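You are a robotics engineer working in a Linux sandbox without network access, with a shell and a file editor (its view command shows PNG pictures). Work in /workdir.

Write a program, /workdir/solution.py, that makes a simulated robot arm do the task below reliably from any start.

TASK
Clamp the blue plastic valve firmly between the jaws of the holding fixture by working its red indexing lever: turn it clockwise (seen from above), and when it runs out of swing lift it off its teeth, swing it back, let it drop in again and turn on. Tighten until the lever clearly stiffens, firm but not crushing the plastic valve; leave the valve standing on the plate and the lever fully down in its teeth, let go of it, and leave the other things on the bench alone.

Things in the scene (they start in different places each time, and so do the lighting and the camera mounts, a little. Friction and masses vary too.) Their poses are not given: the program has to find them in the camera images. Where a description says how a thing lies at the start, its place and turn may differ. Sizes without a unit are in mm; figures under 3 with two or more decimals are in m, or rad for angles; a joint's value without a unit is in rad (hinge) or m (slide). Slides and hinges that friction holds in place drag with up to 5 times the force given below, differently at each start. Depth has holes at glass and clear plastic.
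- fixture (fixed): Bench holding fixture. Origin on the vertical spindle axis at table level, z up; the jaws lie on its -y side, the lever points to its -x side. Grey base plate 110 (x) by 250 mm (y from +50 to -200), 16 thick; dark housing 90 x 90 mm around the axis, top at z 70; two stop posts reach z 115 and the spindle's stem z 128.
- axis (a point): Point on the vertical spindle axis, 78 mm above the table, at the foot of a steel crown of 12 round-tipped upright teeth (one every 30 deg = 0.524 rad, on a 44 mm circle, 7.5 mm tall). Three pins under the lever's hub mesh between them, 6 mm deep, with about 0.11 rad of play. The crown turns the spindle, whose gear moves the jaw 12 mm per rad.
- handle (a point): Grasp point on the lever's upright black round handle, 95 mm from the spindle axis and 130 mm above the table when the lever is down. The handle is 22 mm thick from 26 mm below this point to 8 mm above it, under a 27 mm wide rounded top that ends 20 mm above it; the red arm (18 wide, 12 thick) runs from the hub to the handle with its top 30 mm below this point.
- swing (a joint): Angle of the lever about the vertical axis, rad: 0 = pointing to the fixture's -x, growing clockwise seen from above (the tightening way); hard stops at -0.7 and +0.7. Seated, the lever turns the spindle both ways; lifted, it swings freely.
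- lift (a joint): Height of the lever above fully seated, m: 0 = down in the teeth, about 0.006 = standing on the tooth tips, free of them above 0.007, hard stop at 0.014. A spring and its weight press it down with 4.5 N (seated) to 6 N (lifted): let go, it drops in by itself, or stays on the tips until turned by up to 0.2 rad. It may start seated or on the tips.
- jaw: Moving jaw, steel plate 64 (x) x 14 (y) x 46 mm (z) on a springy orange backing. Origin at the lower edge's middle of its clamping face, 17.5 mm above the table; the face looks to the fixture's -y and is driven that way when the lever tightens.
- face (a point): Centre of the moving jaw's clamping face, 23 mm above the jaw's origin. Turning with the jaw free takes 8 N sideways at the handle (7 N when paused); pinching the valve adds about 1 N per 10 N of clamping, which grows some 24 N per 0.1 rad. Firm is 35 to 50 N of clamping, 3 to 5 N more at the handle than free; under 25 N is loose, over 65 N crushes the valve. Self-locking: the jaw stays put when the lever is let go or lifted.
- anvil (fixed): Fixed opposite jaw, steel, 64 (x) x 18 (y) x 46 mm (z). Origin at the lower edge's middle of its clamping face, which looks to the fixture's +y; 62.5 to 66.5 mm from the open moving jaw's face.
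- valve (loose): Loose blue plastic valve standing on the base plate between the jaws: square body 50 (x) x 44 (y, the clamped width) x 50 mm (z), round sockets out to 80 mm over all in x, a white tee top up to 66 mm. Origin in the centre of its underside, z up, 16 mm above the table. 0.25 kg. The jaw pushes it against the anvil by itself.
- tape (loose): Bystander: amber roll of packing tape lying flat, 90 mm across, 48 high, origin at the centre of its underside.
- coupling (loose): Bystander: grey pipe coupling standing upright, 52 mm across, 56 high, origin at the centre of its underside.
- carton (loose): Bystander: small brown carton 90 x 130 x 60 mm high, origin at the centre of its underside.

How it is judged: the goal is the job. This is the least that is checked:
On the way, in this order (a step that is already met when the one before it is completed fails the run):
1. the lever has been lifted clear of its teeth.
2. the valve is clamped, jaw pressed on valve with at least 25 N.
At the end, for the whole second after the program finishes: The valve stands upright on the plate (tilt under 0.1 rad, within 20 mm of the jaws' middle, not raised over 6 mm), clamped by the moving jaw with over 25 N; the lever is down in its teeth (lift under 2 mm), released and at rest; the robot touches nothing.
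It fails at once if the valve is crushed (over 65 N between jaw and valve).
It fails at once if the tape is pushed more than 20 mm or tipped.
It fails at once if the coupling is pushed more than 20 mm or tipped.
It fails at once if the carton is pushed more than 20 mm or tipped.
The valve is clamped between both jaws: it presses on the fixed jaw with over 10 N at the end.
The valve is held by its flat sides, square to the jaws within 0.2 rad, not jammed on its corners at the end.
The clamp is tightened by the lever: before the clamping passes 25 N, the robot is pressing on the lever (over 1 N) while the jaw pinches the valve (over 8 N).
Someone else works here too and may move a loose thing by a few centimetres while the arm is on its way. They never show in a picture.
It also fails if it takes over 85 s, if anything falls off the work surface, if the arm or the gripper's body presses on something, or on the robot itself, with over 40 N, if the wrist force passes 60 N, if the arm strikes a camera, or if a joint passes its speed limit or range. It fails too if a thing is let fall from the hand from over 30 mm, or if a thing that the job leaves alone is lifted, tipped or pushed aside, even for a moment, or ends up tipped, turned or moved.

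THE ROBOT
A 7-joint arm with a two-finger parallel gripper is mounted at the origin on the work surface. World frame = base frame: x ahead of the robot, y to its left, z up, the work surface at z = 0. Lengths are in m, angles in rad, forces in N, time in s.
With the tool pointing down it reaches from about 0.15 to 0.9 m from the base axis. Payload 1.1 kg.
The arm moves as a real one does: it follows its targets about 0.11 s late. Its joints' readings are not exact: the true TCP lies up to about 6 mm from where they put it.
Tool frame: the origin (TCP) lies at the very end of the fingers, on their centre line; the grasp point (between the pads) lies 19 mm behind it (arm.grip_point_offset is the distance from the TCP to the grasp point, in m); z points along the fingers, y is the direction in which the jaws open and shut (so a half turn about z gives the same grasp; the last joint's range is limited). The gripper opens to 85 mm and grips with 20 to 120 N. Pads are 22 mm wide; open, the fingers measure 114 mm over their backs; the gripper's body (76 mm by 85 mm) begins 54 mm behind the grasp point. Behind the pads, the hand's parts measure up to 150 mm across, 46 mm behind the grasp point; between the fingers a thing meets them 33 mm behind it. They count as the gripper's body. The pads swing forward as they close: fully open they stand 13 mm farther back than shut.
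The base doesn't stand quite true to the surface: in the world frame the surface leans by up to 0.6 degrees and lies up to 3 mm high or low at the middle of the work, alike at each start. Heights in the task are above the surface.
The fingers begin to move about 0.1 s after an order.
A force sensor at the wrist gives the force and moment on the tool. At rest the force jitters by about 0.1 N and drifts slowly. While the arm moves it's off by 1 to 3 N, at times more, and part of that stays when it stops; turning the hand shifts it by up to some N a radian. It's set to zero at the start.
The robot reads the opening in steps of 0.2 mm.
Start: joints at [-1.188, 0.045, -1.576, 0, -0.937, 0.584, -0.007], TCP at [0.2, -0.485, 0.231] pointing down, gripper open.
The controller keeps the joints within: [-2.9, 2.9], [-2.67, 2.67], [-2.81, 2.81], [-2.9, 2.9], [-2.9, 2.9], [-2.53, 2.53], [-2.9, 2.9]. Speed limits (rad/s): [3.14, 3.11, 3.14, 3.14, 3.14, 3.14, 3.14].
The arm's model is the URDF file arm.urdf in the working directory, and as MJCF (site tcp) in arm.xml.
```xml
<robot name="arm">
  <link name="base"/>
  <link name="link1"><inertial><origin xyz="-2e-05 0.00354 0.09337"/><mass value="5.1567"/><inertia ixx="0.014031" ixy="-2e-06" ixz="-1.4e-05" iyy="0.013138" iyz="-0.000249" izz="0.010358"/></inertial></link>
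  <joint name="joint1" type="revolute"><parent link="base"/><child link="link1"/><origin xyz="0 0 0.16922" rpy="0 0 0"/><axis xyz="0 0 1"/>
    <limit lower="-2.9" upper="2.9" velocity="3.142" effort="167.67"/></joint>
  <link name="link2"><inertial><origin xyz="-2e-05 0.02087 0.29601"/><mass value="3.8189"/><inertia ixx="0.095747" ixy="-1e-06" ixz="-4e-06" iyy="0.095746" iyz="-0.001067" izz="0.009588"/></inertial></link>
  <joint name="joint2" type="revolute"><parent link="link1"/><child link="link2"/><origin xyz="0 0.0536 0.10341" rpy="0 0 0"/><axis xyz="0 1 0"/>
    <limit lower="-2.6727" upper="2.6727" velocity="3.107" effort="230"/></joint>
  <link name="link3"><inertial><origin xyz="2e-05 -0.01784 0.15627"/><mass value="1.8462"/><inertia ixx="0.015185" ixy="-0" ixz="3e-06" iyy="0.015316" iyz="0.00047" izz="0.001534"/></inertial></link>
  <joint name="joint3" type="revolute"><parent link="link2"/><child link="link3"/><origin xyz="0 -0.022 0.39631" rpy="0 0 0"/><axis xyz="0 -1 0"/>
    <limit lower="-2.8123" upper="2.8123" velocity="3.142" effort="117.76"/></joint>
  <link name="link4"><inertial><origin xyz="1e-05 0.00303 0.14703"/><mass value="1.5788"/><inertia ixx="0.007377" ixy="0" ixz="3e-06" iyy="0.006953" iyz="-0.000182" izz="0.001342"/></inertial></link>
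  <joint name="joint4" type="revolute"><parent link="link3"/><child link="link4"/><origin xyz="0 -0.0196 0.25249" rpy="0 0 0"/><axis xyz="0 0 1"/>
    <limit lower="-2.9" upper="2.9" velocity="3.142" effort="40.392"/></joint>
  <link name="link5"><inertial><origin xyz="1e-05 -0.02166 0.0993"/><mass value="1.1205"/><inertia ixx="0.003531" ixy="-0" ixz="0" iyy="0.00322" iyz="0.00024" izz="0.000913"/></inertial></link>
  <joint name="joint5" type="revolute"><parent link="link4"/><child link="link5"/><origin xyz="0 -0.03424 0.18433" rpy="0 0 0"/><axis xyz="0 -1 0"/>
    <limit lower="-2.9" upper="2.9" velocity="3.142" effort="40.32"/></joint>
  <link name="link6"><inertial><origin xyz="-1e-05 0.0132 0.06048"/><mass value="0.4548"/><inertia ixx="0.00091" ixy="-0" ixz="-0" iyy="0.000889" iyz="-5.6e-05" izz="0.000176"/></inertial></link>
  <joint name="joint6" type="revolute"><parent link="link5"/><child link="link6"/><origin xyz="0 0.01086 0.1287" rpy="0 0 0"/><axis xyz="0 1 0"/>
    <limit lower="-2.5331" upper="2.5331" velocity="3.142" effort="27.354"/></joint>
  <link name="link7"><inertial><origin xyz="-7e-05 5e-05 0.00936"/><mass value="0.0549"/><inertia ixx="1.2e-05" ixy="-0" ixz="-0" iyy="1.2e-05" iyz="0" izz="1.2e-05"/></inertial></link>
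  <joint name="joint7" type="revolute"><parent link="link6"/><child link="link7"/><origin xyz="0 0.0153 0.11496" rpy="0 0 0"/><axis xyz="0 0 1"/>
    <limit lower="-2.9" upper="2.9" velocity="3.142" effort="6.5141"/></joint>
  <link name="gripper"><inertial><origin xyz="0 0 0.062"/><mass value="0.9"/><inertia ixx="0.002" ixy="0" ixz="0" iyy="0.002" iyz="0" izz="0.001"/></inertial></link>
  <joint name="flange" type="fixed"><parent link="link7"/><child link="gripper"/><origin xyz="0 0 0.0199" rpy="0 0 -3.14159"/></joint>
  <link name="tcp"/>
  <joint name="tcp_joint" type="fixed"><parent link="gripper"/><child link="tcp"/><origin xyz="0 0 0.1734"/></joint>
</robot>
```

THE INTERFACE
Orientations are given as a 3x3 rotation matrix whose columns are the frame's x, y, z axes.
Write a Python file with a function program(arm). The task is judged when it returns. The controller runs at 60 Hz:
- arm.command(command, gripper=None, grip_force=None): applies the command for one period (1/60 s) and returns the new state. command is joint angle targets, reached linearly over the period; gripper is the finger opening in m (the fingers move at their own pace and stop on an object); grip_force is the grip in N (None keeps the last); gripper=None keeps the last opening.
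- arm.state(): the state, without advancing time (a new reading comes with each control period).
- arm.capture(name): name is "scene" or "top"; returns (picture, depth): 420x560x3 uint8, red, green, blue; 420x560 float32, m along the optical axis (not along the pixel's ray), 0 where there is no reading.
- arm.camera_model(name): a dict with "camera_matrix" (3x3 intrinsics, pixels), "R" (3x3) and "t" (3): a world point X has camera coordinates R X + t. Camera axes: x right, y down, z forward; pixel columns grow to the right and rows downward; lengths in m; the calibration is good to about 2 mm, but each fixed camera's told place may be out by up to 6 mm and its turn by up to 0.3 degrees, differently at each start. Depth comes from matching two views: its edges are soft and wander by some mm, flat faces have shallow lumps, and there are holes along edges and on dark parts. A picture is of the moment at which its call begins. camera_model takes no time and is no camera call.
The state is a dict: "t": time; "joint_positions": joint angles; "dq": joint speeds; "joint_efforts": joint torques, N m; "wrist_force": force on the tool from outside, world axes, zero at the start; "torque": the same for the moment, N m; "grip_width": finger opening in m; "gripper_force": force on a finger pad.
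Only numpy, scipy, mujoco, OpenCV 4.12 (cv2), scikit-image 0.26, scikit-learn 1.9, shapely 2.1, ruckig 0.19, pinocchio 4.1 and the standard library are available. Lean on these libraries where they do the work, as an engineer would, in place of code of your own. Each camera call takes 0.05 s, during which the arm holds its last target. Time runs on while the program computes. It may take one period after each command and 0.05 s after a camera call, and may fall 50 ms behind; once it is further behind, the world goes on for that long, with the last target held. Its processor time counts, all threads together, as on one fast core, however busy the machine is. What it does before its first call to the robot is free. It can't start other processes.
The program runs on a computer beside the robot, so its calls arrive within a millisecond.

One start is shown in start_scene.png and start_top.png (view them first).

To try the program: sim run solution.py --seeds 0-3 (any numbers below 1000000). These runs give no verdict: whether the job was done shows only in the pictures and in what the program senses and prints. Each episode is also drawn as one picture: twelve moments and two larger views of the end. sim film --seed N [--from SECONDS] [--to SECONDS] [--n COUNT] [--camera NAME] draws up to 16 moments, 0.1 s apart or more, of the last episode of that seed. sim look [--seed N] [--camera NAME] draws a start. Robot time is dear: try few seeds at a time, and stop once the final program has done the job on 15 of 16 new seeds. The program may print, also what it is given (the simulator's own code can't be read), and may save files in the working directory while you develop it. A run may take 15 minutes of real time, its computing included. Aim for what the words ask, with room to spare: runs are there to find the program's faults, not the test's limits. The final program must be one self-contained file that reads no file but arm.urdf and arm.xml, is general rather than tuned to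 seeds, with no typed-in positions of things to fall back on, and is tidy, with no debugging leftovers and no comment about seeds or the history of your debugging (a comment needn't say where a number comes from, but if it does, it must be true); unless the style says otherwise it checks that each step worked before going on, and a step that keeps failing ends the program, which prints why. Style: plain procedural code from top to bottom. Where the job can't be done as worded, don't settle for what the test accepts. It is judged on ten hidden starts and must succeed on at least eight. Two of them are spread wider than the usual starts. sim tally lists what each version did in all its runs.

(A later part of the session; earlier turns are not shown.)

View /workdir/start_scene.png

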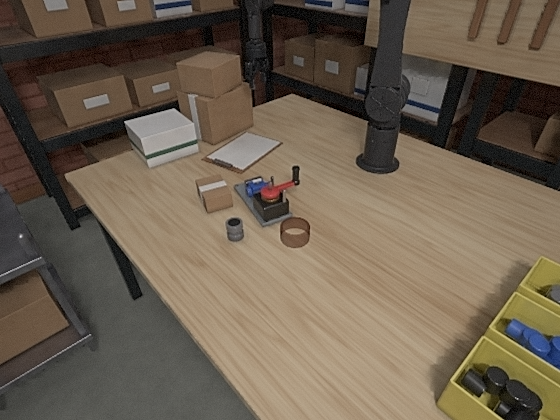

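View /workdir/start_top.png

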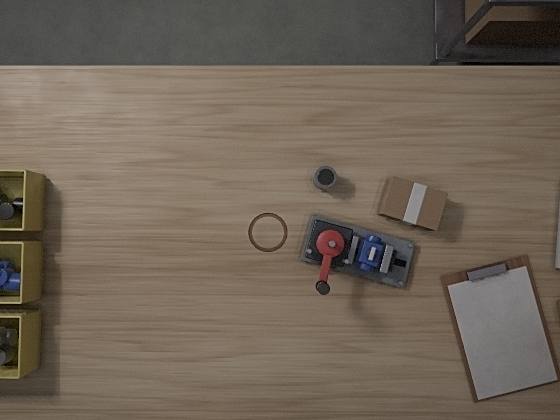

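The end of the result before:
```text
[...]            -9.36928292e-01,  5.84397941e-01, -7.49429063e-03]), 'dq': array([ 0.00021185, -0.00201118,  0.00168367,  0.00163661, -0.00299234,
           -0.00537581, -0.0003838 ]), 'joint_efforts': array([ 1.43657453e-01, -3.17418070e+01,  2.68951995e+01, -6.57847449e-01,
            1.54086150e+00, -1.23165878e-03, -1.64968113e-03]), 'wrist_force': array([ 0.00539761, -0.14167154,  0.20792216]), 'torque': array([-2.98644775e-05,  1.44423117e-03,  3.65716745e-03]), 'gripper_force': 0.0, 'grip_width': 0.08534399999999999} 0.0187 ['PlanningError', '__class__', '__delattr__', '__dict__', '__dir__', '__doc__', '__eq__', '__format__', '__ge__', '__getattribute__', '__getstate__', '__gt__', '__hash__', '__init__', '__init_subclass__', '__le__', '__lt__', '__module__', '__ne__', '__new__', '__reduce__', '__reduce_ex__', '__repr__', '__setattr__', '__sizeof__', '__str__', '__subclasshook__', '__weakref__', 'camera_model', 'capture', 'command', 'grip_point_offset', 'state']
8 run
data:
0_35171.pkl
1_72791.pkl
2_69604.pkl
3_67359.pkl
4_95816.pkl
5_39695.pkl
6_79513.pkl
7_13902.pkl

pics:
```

```bash
cd /workdir; mv data/3_* data/s0.pkl; mv data/0_* data/s1.pkl; mv data/1_* data/s2.pkl; mv data/2_* data/s3.pkl; mv data/4_* data/s4.pkl; mv data/5_* data/s5.pkl; mv data/7_* data/s6.pkl; mv data/6_* data/s7.pkl
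cat > v.py <<'E'
import numpy as np,pickle,cv2
rows=[];full=[]
def cloud(dep,m):
    K=m['camera_matrix'];v,u=np.indices(dep.shape)
    P=np.stack([(u-K[0,2])/K[0,0]*dep,(v-K[1,2])/K[1,1]*dep,dep],-1)
    return (P-m['t'])@m['R']
for s in range(8):
    d=pickle.load(open(f'data/s{s}.pkl','rb'))
    im,dep=d['top'][0]; full.append(im)
    hsv=cv2.cvtColor(im,cv2.COLOR_RGB2HSV)
    red=((hsv[...,0]<6)|(hsv[...,0]>172))&(hsv[...,1]>130)
    n,l,st,c=cv2.connectedComponentsWithStats(red.astype('u1'));k=1+st[1:,4].argmax();u,v=c[k].astype(int)
    z=cloud(dep,d['top_m'])[...,2]
    zc=cv2.applyColorMap(np.clip(z/0.16*255,0,255).astype('u1'),cv2.COLORMAP_TURBO);zc[dep==0]=0
    sl=np.s_[v-60:v+60,u-50:u+90]
    rows.append(np.hstack([cv2.resize(a[sl],None,fx=3,fy=3,interpolation=0) for a in (im[...,::-1],zc)]))
    print(np.std([x[1][sl] for x in d['top']],0).mean(), np.median(np.std([x[1][sl] for x in d['top']],0)))
cv2.imwrite('a.png',np.vstack([np.hstack(rows[i:i+2]) for i in range(0,8,2)]))
cv2.imwrite('b.png',np.vstack([np.hstack(full[i:i+3] if i<6 else full[5:8]) for i in range(0,8,3)])[...,::-1])
E
python v.py
```

View /workdir/a.png

View /workdir/b.png

```text
0.0369066 0.0020856461
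0.03225013 0.0019850463
0.03777242 0.0020480407
0.033048946 0.0021010148
0.027850777 0.0021356232
0.03851327 0.0021665622
0.027136717 0.0020631286
0.02843268 0.0020453727
```

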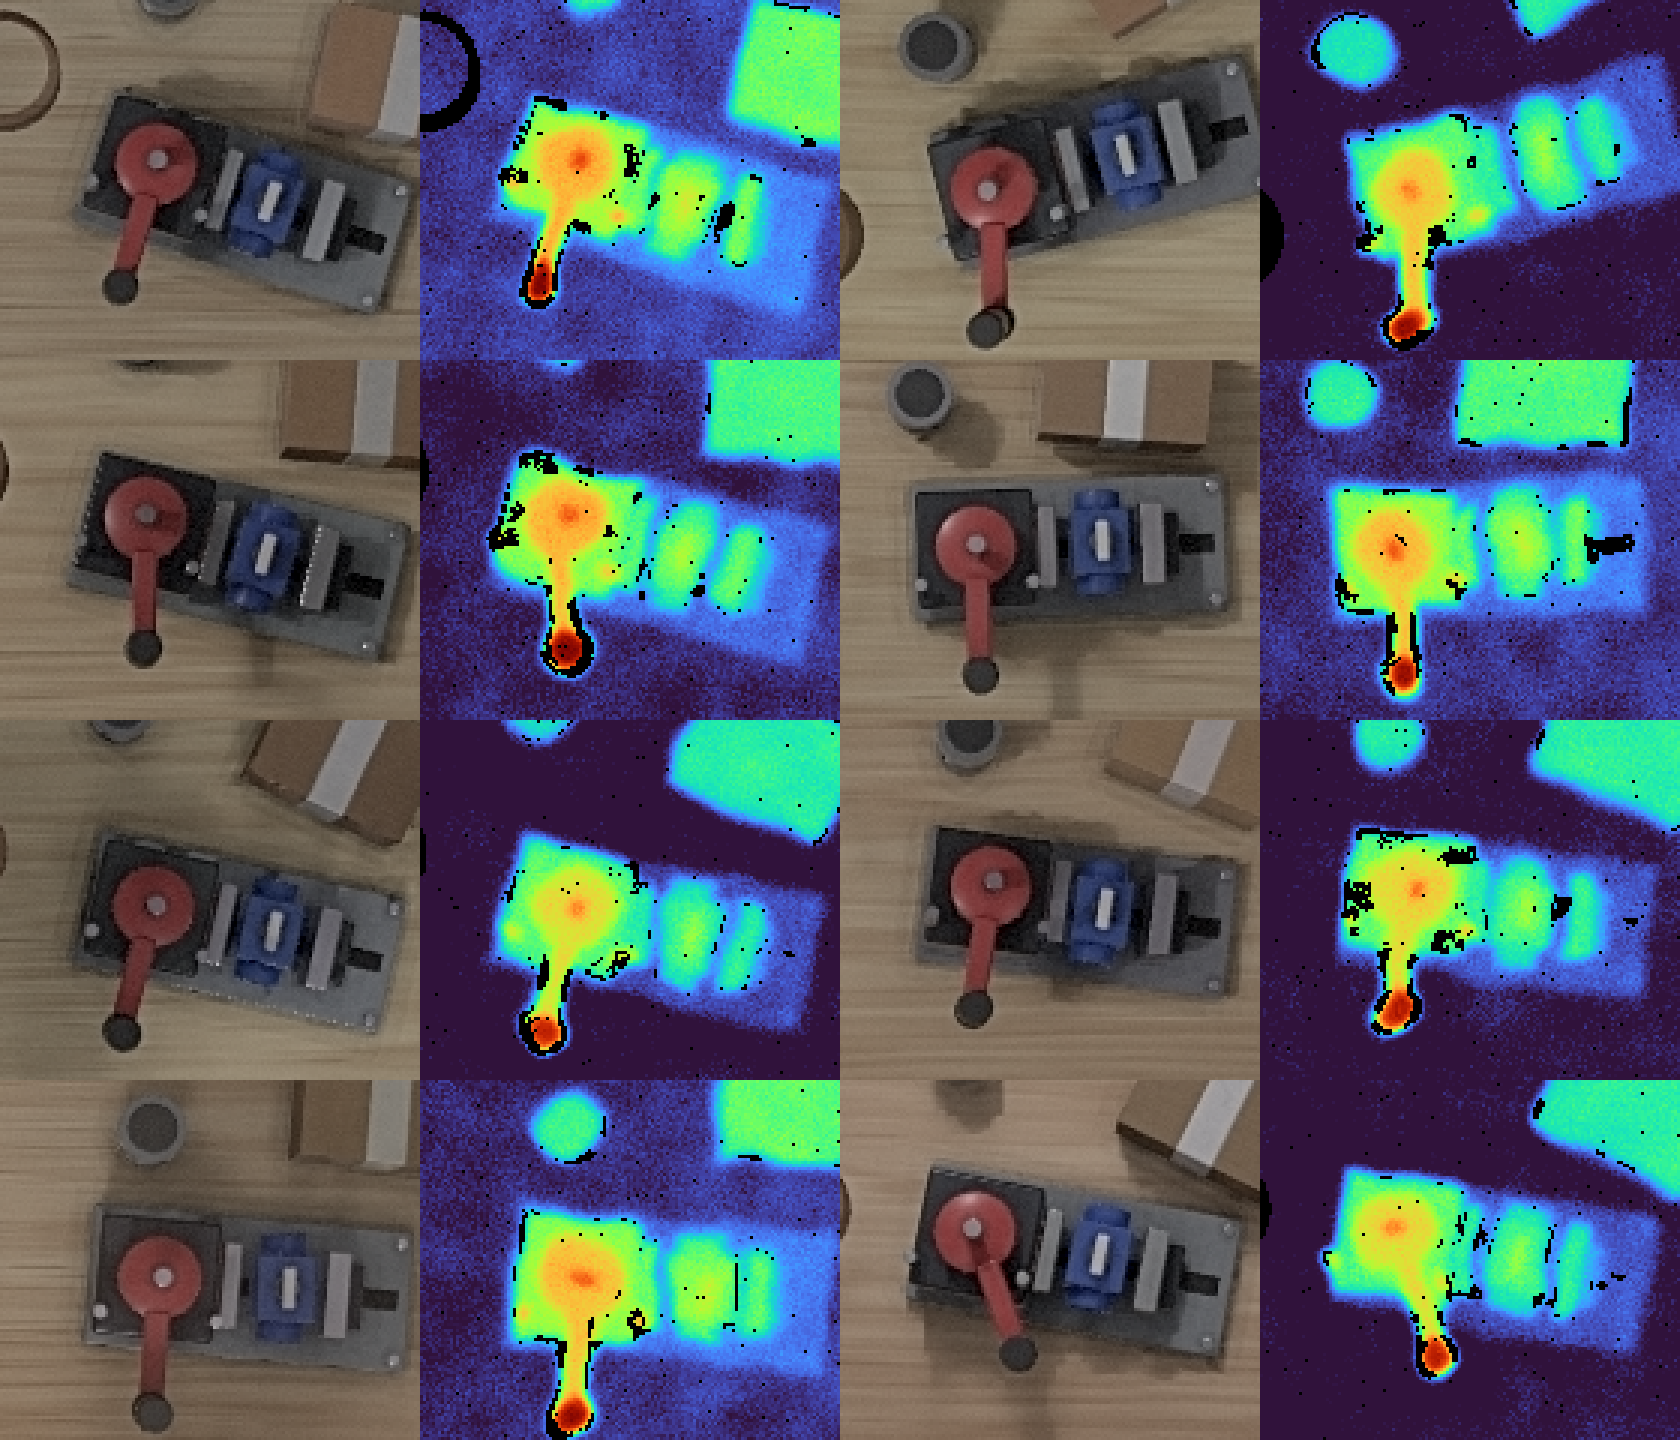

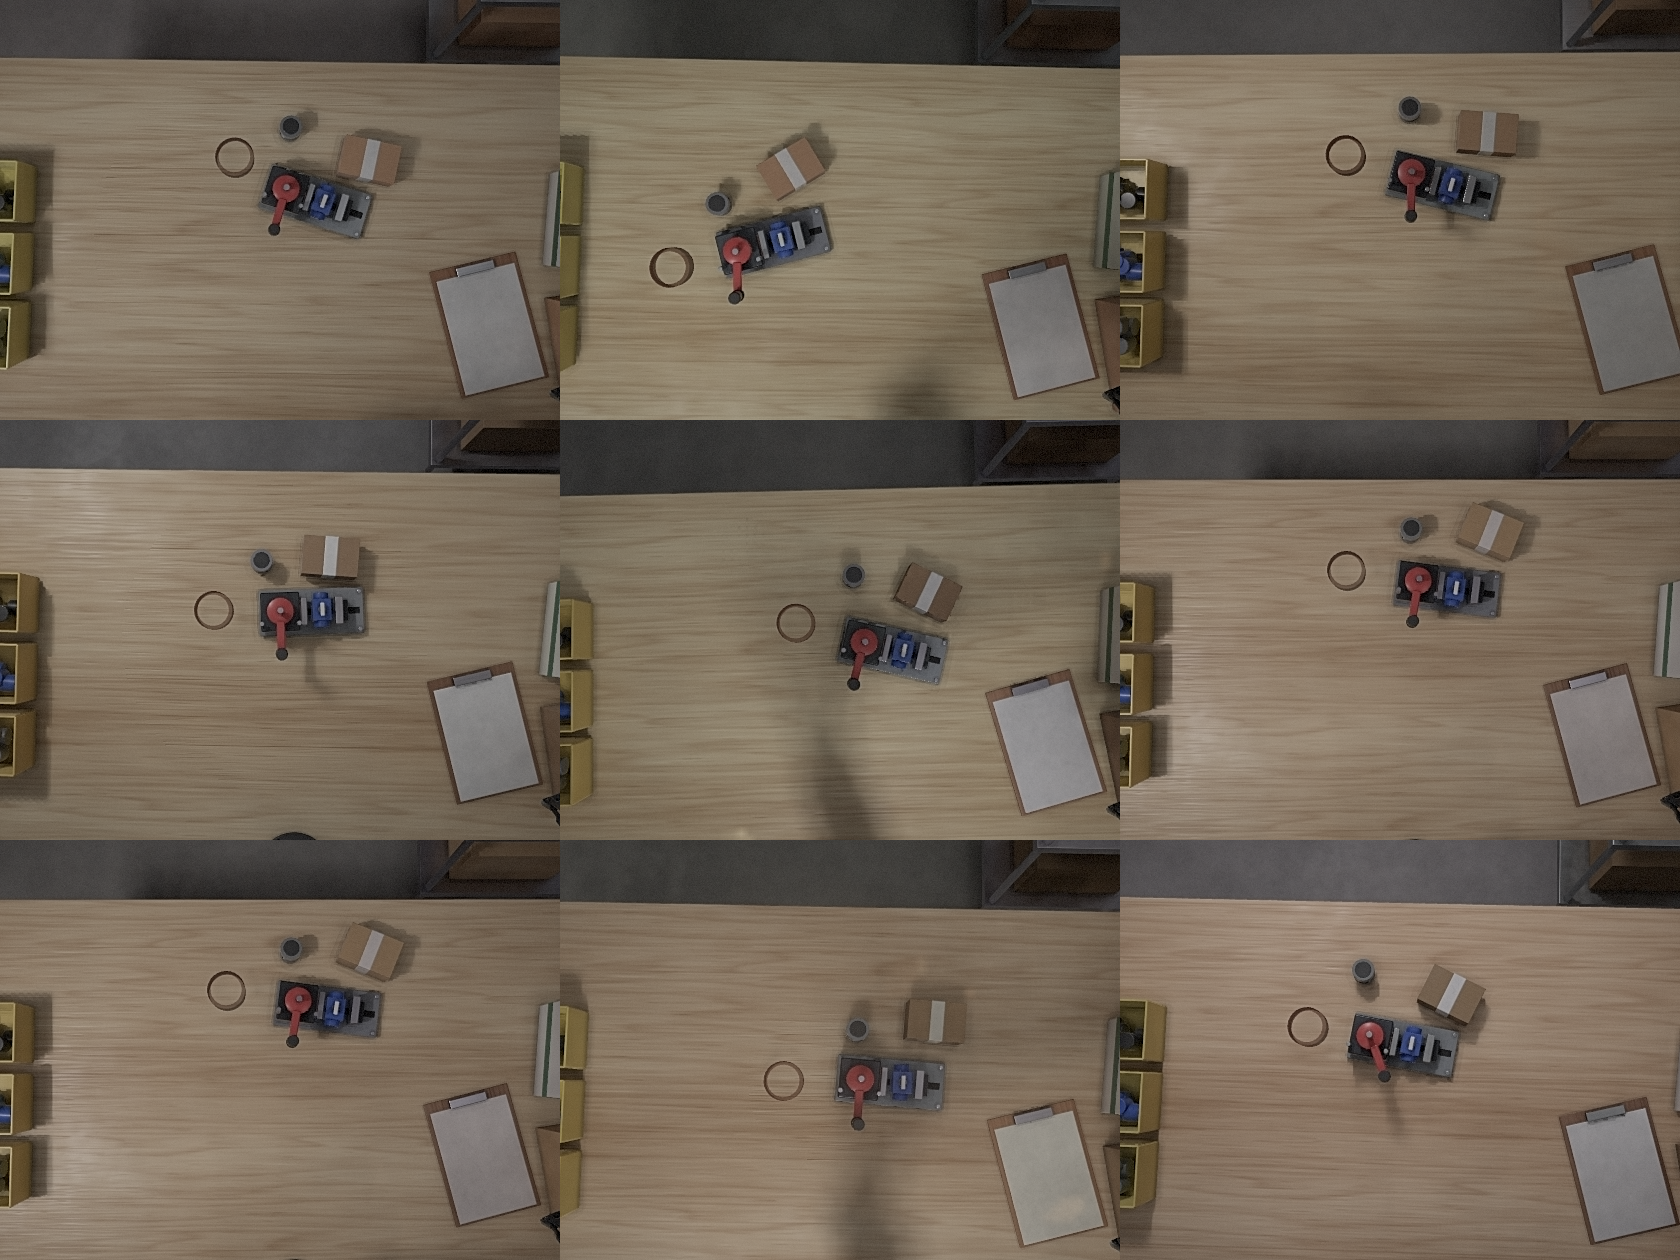

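```bash
cd /workdir; cat > per.py <<'E'
import numpy as np, cv2
from scipy import ndimage, optimize

def unit(a): return np.array([np.cos(a), np.sin(a)])
def wrap(a): return (a+np.pi)%(2*np.pi)-np.pi

def on_plane(cam, uv, z):
    eye = -cam["R"].T @ cam["t"]
    ray = cam["R"].T @ np.linalg.solve(cam["camera_matrix"], [uv[0], uv[1], 1.0])
    return (eye + ray * (z - eye[2]) / ray[2])[:2]

def sample(image, cam, xy, z):
    p = np.concatenate([xy, np.full(xy.shape[:-1] + (1,), z)], -1)
    p = (p @ cam["R"].T + cam["t"]) @ cam["camera_matrix"].T
    uv = (p[..., :2] / p[..., 2:]).astype(np.float32)
    return cv2.remap(image, uv[..., 0], uv[..., 1], cv2.INTER_LINEAR)

def grid(origin, yaw, xs, ys):
    return origin + xs[:, None, None]*unit(yaw) + ys[None, :, None]*unit(yaw+np.pi/2)
E
cat > v2.py <<'E'
from per import *
import pickle
out=[];out2=[]
for s in range(8):
    d=pickle.load(open(f'data/s{s}.pkl','rb'));cam=d['top_m']
    im=np.mean([x[0] for x in d['top']],0).astype('f4')
    r,g,b=im.transpose(2,0,1);S=r+g+b+1
    red=(r-g)/S; warm=(r-b)/S
    m=ndimage.binary_fill_holes(red>0.17)
    dt=cv2.distanceTransform(m.astype('u1'),cv2.DIST_L2,5);v,u=np.unravel_index(dt.argmax(),dt.shape)
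    c=on_plane(cam,(u,v),0.1)
    bl=(warm<-0.15); vv,uu=np.nonzero(bl); k=np.hypot(uu-u,vv-v)<70
    vc=on_plane(cam,(uu[k].mean(),vv[k].mean()),0.06); yaw=np.arctan2(*(c-vc)[::-1])-np.pi/2
    print(s,c,yaw,dt.max(),np.linalg.norm(c-vc))
    G=grid(c,yaw,np.arange(.08,-.13,-.0006),np.arange(.08,-.22,-.0006))
    out.append(np.clip(sample(im,cam,G,0.0635)*1.5,0,255).astype('u1')[...,::-1])
    if s<4: out2.append(np.hstack([cv2.applyColorMap(np.clip(sample(a,cam,G,0.0635)*400+128,0,255).astype('u1'),cv2.COLORMAP_TURBO) for a in (red,warm)]))
cv2.imwrite('a.png',np.vstack([np.hstack(out[i:i+3] if i<6 else out[5:8]) for i in range(0,8,3)]))
cv2.imwrite('b.png',np.vstack(out2))
E
python v2.py
```

View /workdir/a.png

View /workdir/b.png

```text
0 [0.63486222 0.03313828] -0.2970593131363406 14.581398 0.0892046706714202
1 [0.5021156  0.25610835] 0.2284833119272056 11.984499 0.09211369056296559
2 [0.6595223  0.04789852] -0.27880152815645376 14.787598 0.09282275849916005
3 [0.60589739 0.03529799] 0.09392154938410346 12.384499 0.09156955026137228
4 [ 0.5714214  -0.01605076] -0.22282997969241713 13.590698 0.09219077850611387
5 [ 0.68960775 -0.00508162] -0.1754014366518002 14.984499 0.0891850235054201
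6 [ 0.5399369  -0.01020459] -0.092357850572095 12.0 0.0902192385880529
7 [0.61005722 0.12722325] -0.0751175359164733 12.7876 0.0889153246987449
```

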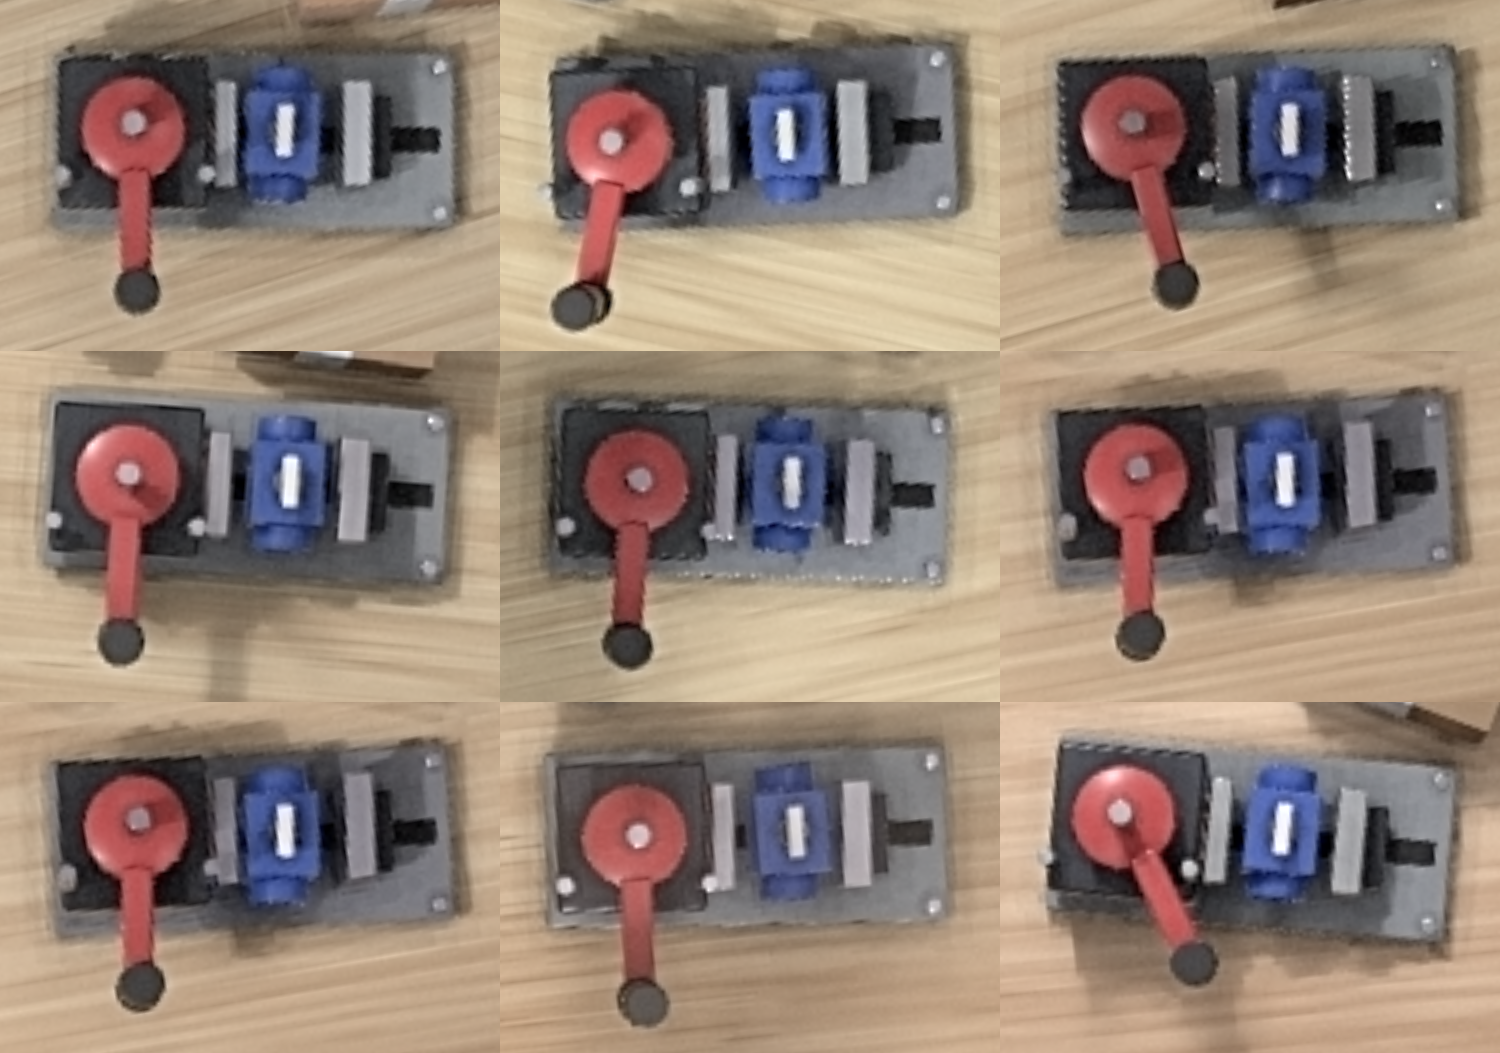

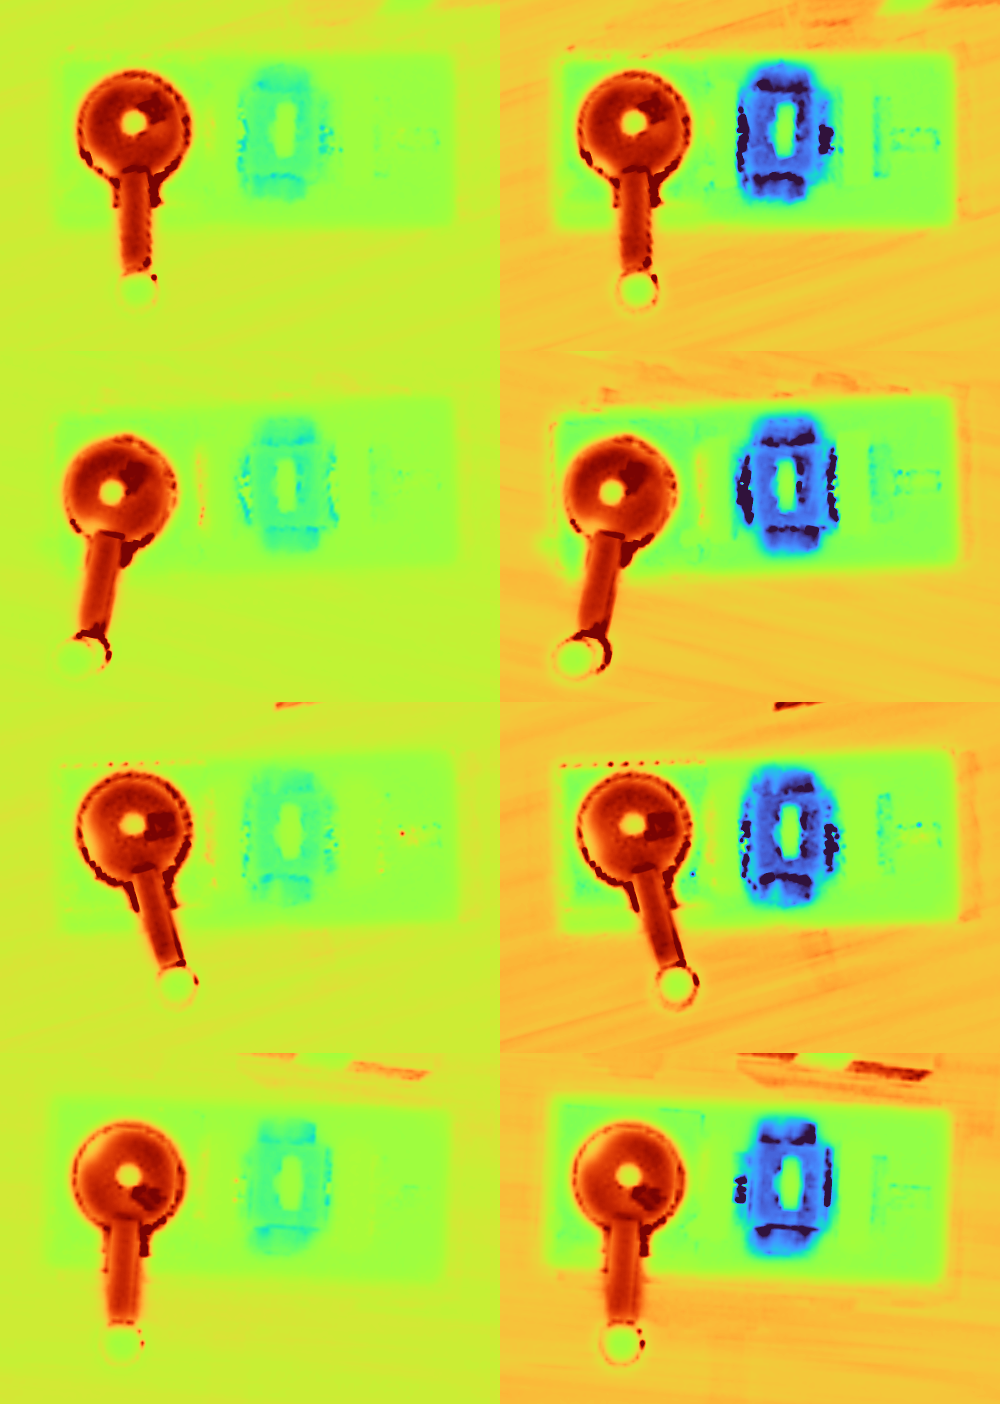

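```bash
cd /workdir; cat > per.py <<'E'
import numpy as np, cv2
from scipy import ndimage, optimize
ARM=0.095
def unit(a): return np.stack([np.cos(a), np.sin(a)],-1)
def wrap(a): return (a+np.pi)%(2*np.pi)-np.pi
def turn(a): return np.array([[np.cos(a), -np.sin(a)], [np.sin(a), np.cos(a)]])

def on_plane(cam, uv, z):
    eye = -cam["R"].T @ cam["t"]
    ray = cam["R"].T @ np.linalg.solve(cam["camera_matrix"], [uv[0], uv[1], 1.0])
    return (eye + ray * (z - eye[2]) / ray[2])[:2]

def sample(channel, cam, xy, z):
    p = np.column_stack([xy, np.full(len(xy), z)])
    p = (p @ cam["R"].T + cam["t"]) @ cam["camera_matrix"].T
    return ndimage.map_coordinates(channel, [p[:, 1] / p[:, 2], p[:, 0] / p[:, 2]], order=1, mode="nearest")

def circle(radius):
    normals = unit(np.linspace(0, 2 * np.pi, 48, endpoint=False))
    return radius * normals, normals

def rectangle(x0, x1, y0, y1):
    corners = np.array([[x0, y0], [x1, y0], [x1, y1], [x0, y1], [x0, y0]])
    points, normals = [], []
    for a, b in zip(corners, corners[1:]):
        length = np.linalg.norm(b - a)
        side = np.linspace(a, b, int(length / 0.002) + 3)[1:-1]
        points.append(side)
        normals.append(np.tile(turn(-np.pi / 2) @ (b - a) / length, (len(side), 1)))
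    return np.vstack(points), np.vstack(normals)

def contrast(pose, channel, cam, outline, z):
    points, normals = outline
    both = np.vstack([points - 0.0025 * normals, points + 0.0025 * normals])
    inside, outside = np.split(sample(channel, cam, both @ turn(pose[2]).T + pose[:2], z), 2)
    return np.mean(inside - outside)

def fit_outline(channel, cam, outline, z, guesses):
    cost = lambda pose: -contrast(pose, channel, cam, outline, z)
    start = np.array(min(guesses, key=cost))
    simplex = start + np.vstack([np.zeros(3), np.diag([0.002, 0.002, 0.03])])
    best = optimize.minimize(cost, start, method="Nelder-Mead", options=dict(initial_simplex=simplex, xatol=2e-4, fatol=1.0, maxfev=150))
    return best.x, -best.fun

def survey(im, cam):
    r,g,b=im.transpose(2,0,1);S=r+g+b+30
    red=(r-g)/S; warm=(r-b)/S
    m=ndimage.binary_fill_holes(red>0.15)
    dt=cv2.distanceTransform(m.astype('u1'),cv2.DIST_L2,5);v,u=np.unravel_index(dt.argmax(),dt.shape)
    c=on_plane(cam,(u,v),0.1)
    hub,c1=fit_outline(r-g,cam,circle(0.030),0.096,[(*c,0)])
    axis=hub[:2]
    grey=-np.clip(warm,0.02,0.12)*10
    plate,c2=fit_outline(grey,cam,rectangle(-.055,.055,-.2,.05),0.014,[(*axis,a) for a in np.arange(-np.pi,np.pi,0.03)])
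    angs=plate[2]+np.pi-np.arange(-.75,.76,.02)
    arm,c3=fit_outline(r-g,cam,rectangle(.03,.08,-.009,.009),0.1,[(*axis,a) for a in angs])
    knob,c4=fit_outline(-r,cam,circle(0.0135),0.142,[(*(axis+ARM*unit(arm[2]+a)),0) for a in (-.04,0,.04)])
    mid=axis+turn(plate[2])@[0,-.092]
    valve,c5=fit_outline(b-r,cam,rectangle(-.025,.025,-.022,.022),0.060,[(*(mid+turn(plate[2])@[x,y]),plate[2]) for x in np.arange(-.04,.041,.004) for y in (-.006,0,.006)])
    tee,c6=fit_outline(r,cam,rectangle(-.015,.015,-.004,.004),0.082,[(*valve[:2],plate[2]+a) for a in np.arange(-.6,.61,.1)])
    T=turn(-plate[2])
    print('axis',axis.round(4),'plate',(T@(plate[:2]-axis)*1e3).round(1),'yaw %.3f'%plate[2],'swing %.3f %.3f'%(wrap(plate[2]+np.pi-arm[2]),wrap(plate[2]+np.pi-np.arctan2(*(knob[:2]-axis)[::-1]))),'rad %.1f'%(1e3*np.linalg.norm(knob[:2]-axis)),
      'valve',(T@(valve[:2]-axis)*1e3).round(1),(T@(tee[:2]-axis)*1e3).round(1),'%.2f %.2f'%(valve[2]-plate[2],tee[2]-plate[2]),np.round([c1,c2,c3,c4,c5,c6],1))
    return axis,plate[2]
E
cat > v3.py <<'E'
from per import *
import pickle,time
import matplotlib; matplotlib.use('Agg'); import matplotlib.pyplot as plt
plt.figure(figsize=(16,9))
for s in range(8):
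    d=pickle.load(open(f'data/s{s}.pkl','rb'));cam=d['top_m']
    im=np.mean([x[0] for x in d['top']],0).astype('f4')
    t=time.time();axis,yaw=survey(im,cam);print(time.time()-t)
    ys=np.arange(-.16,-.03,.00025)
    pr=np.mean([sample(im[...,1],cam,axis+np.c_[np.full(len(ys),x),ys]@turn(yaw).T,.0635) for x in np.arange(-.02,.0281,.002)],0)
    plt.plot(ys*1e3,pr+30*s)
plt.grid();plt.savefig('a.png')
E
python v3.py
```

View /workdir/a.png

```text
Traceback (most recent call last):
  File "/workdir/v3.py", line 3, in <module>
    import matplotlib; matplotlib.use('Agg'); import matplotlib.pyplot as plt
    ^^^^^^^^^^^^^^^^^
ModuleNotFoundError: No module named 'matplotlib'
```

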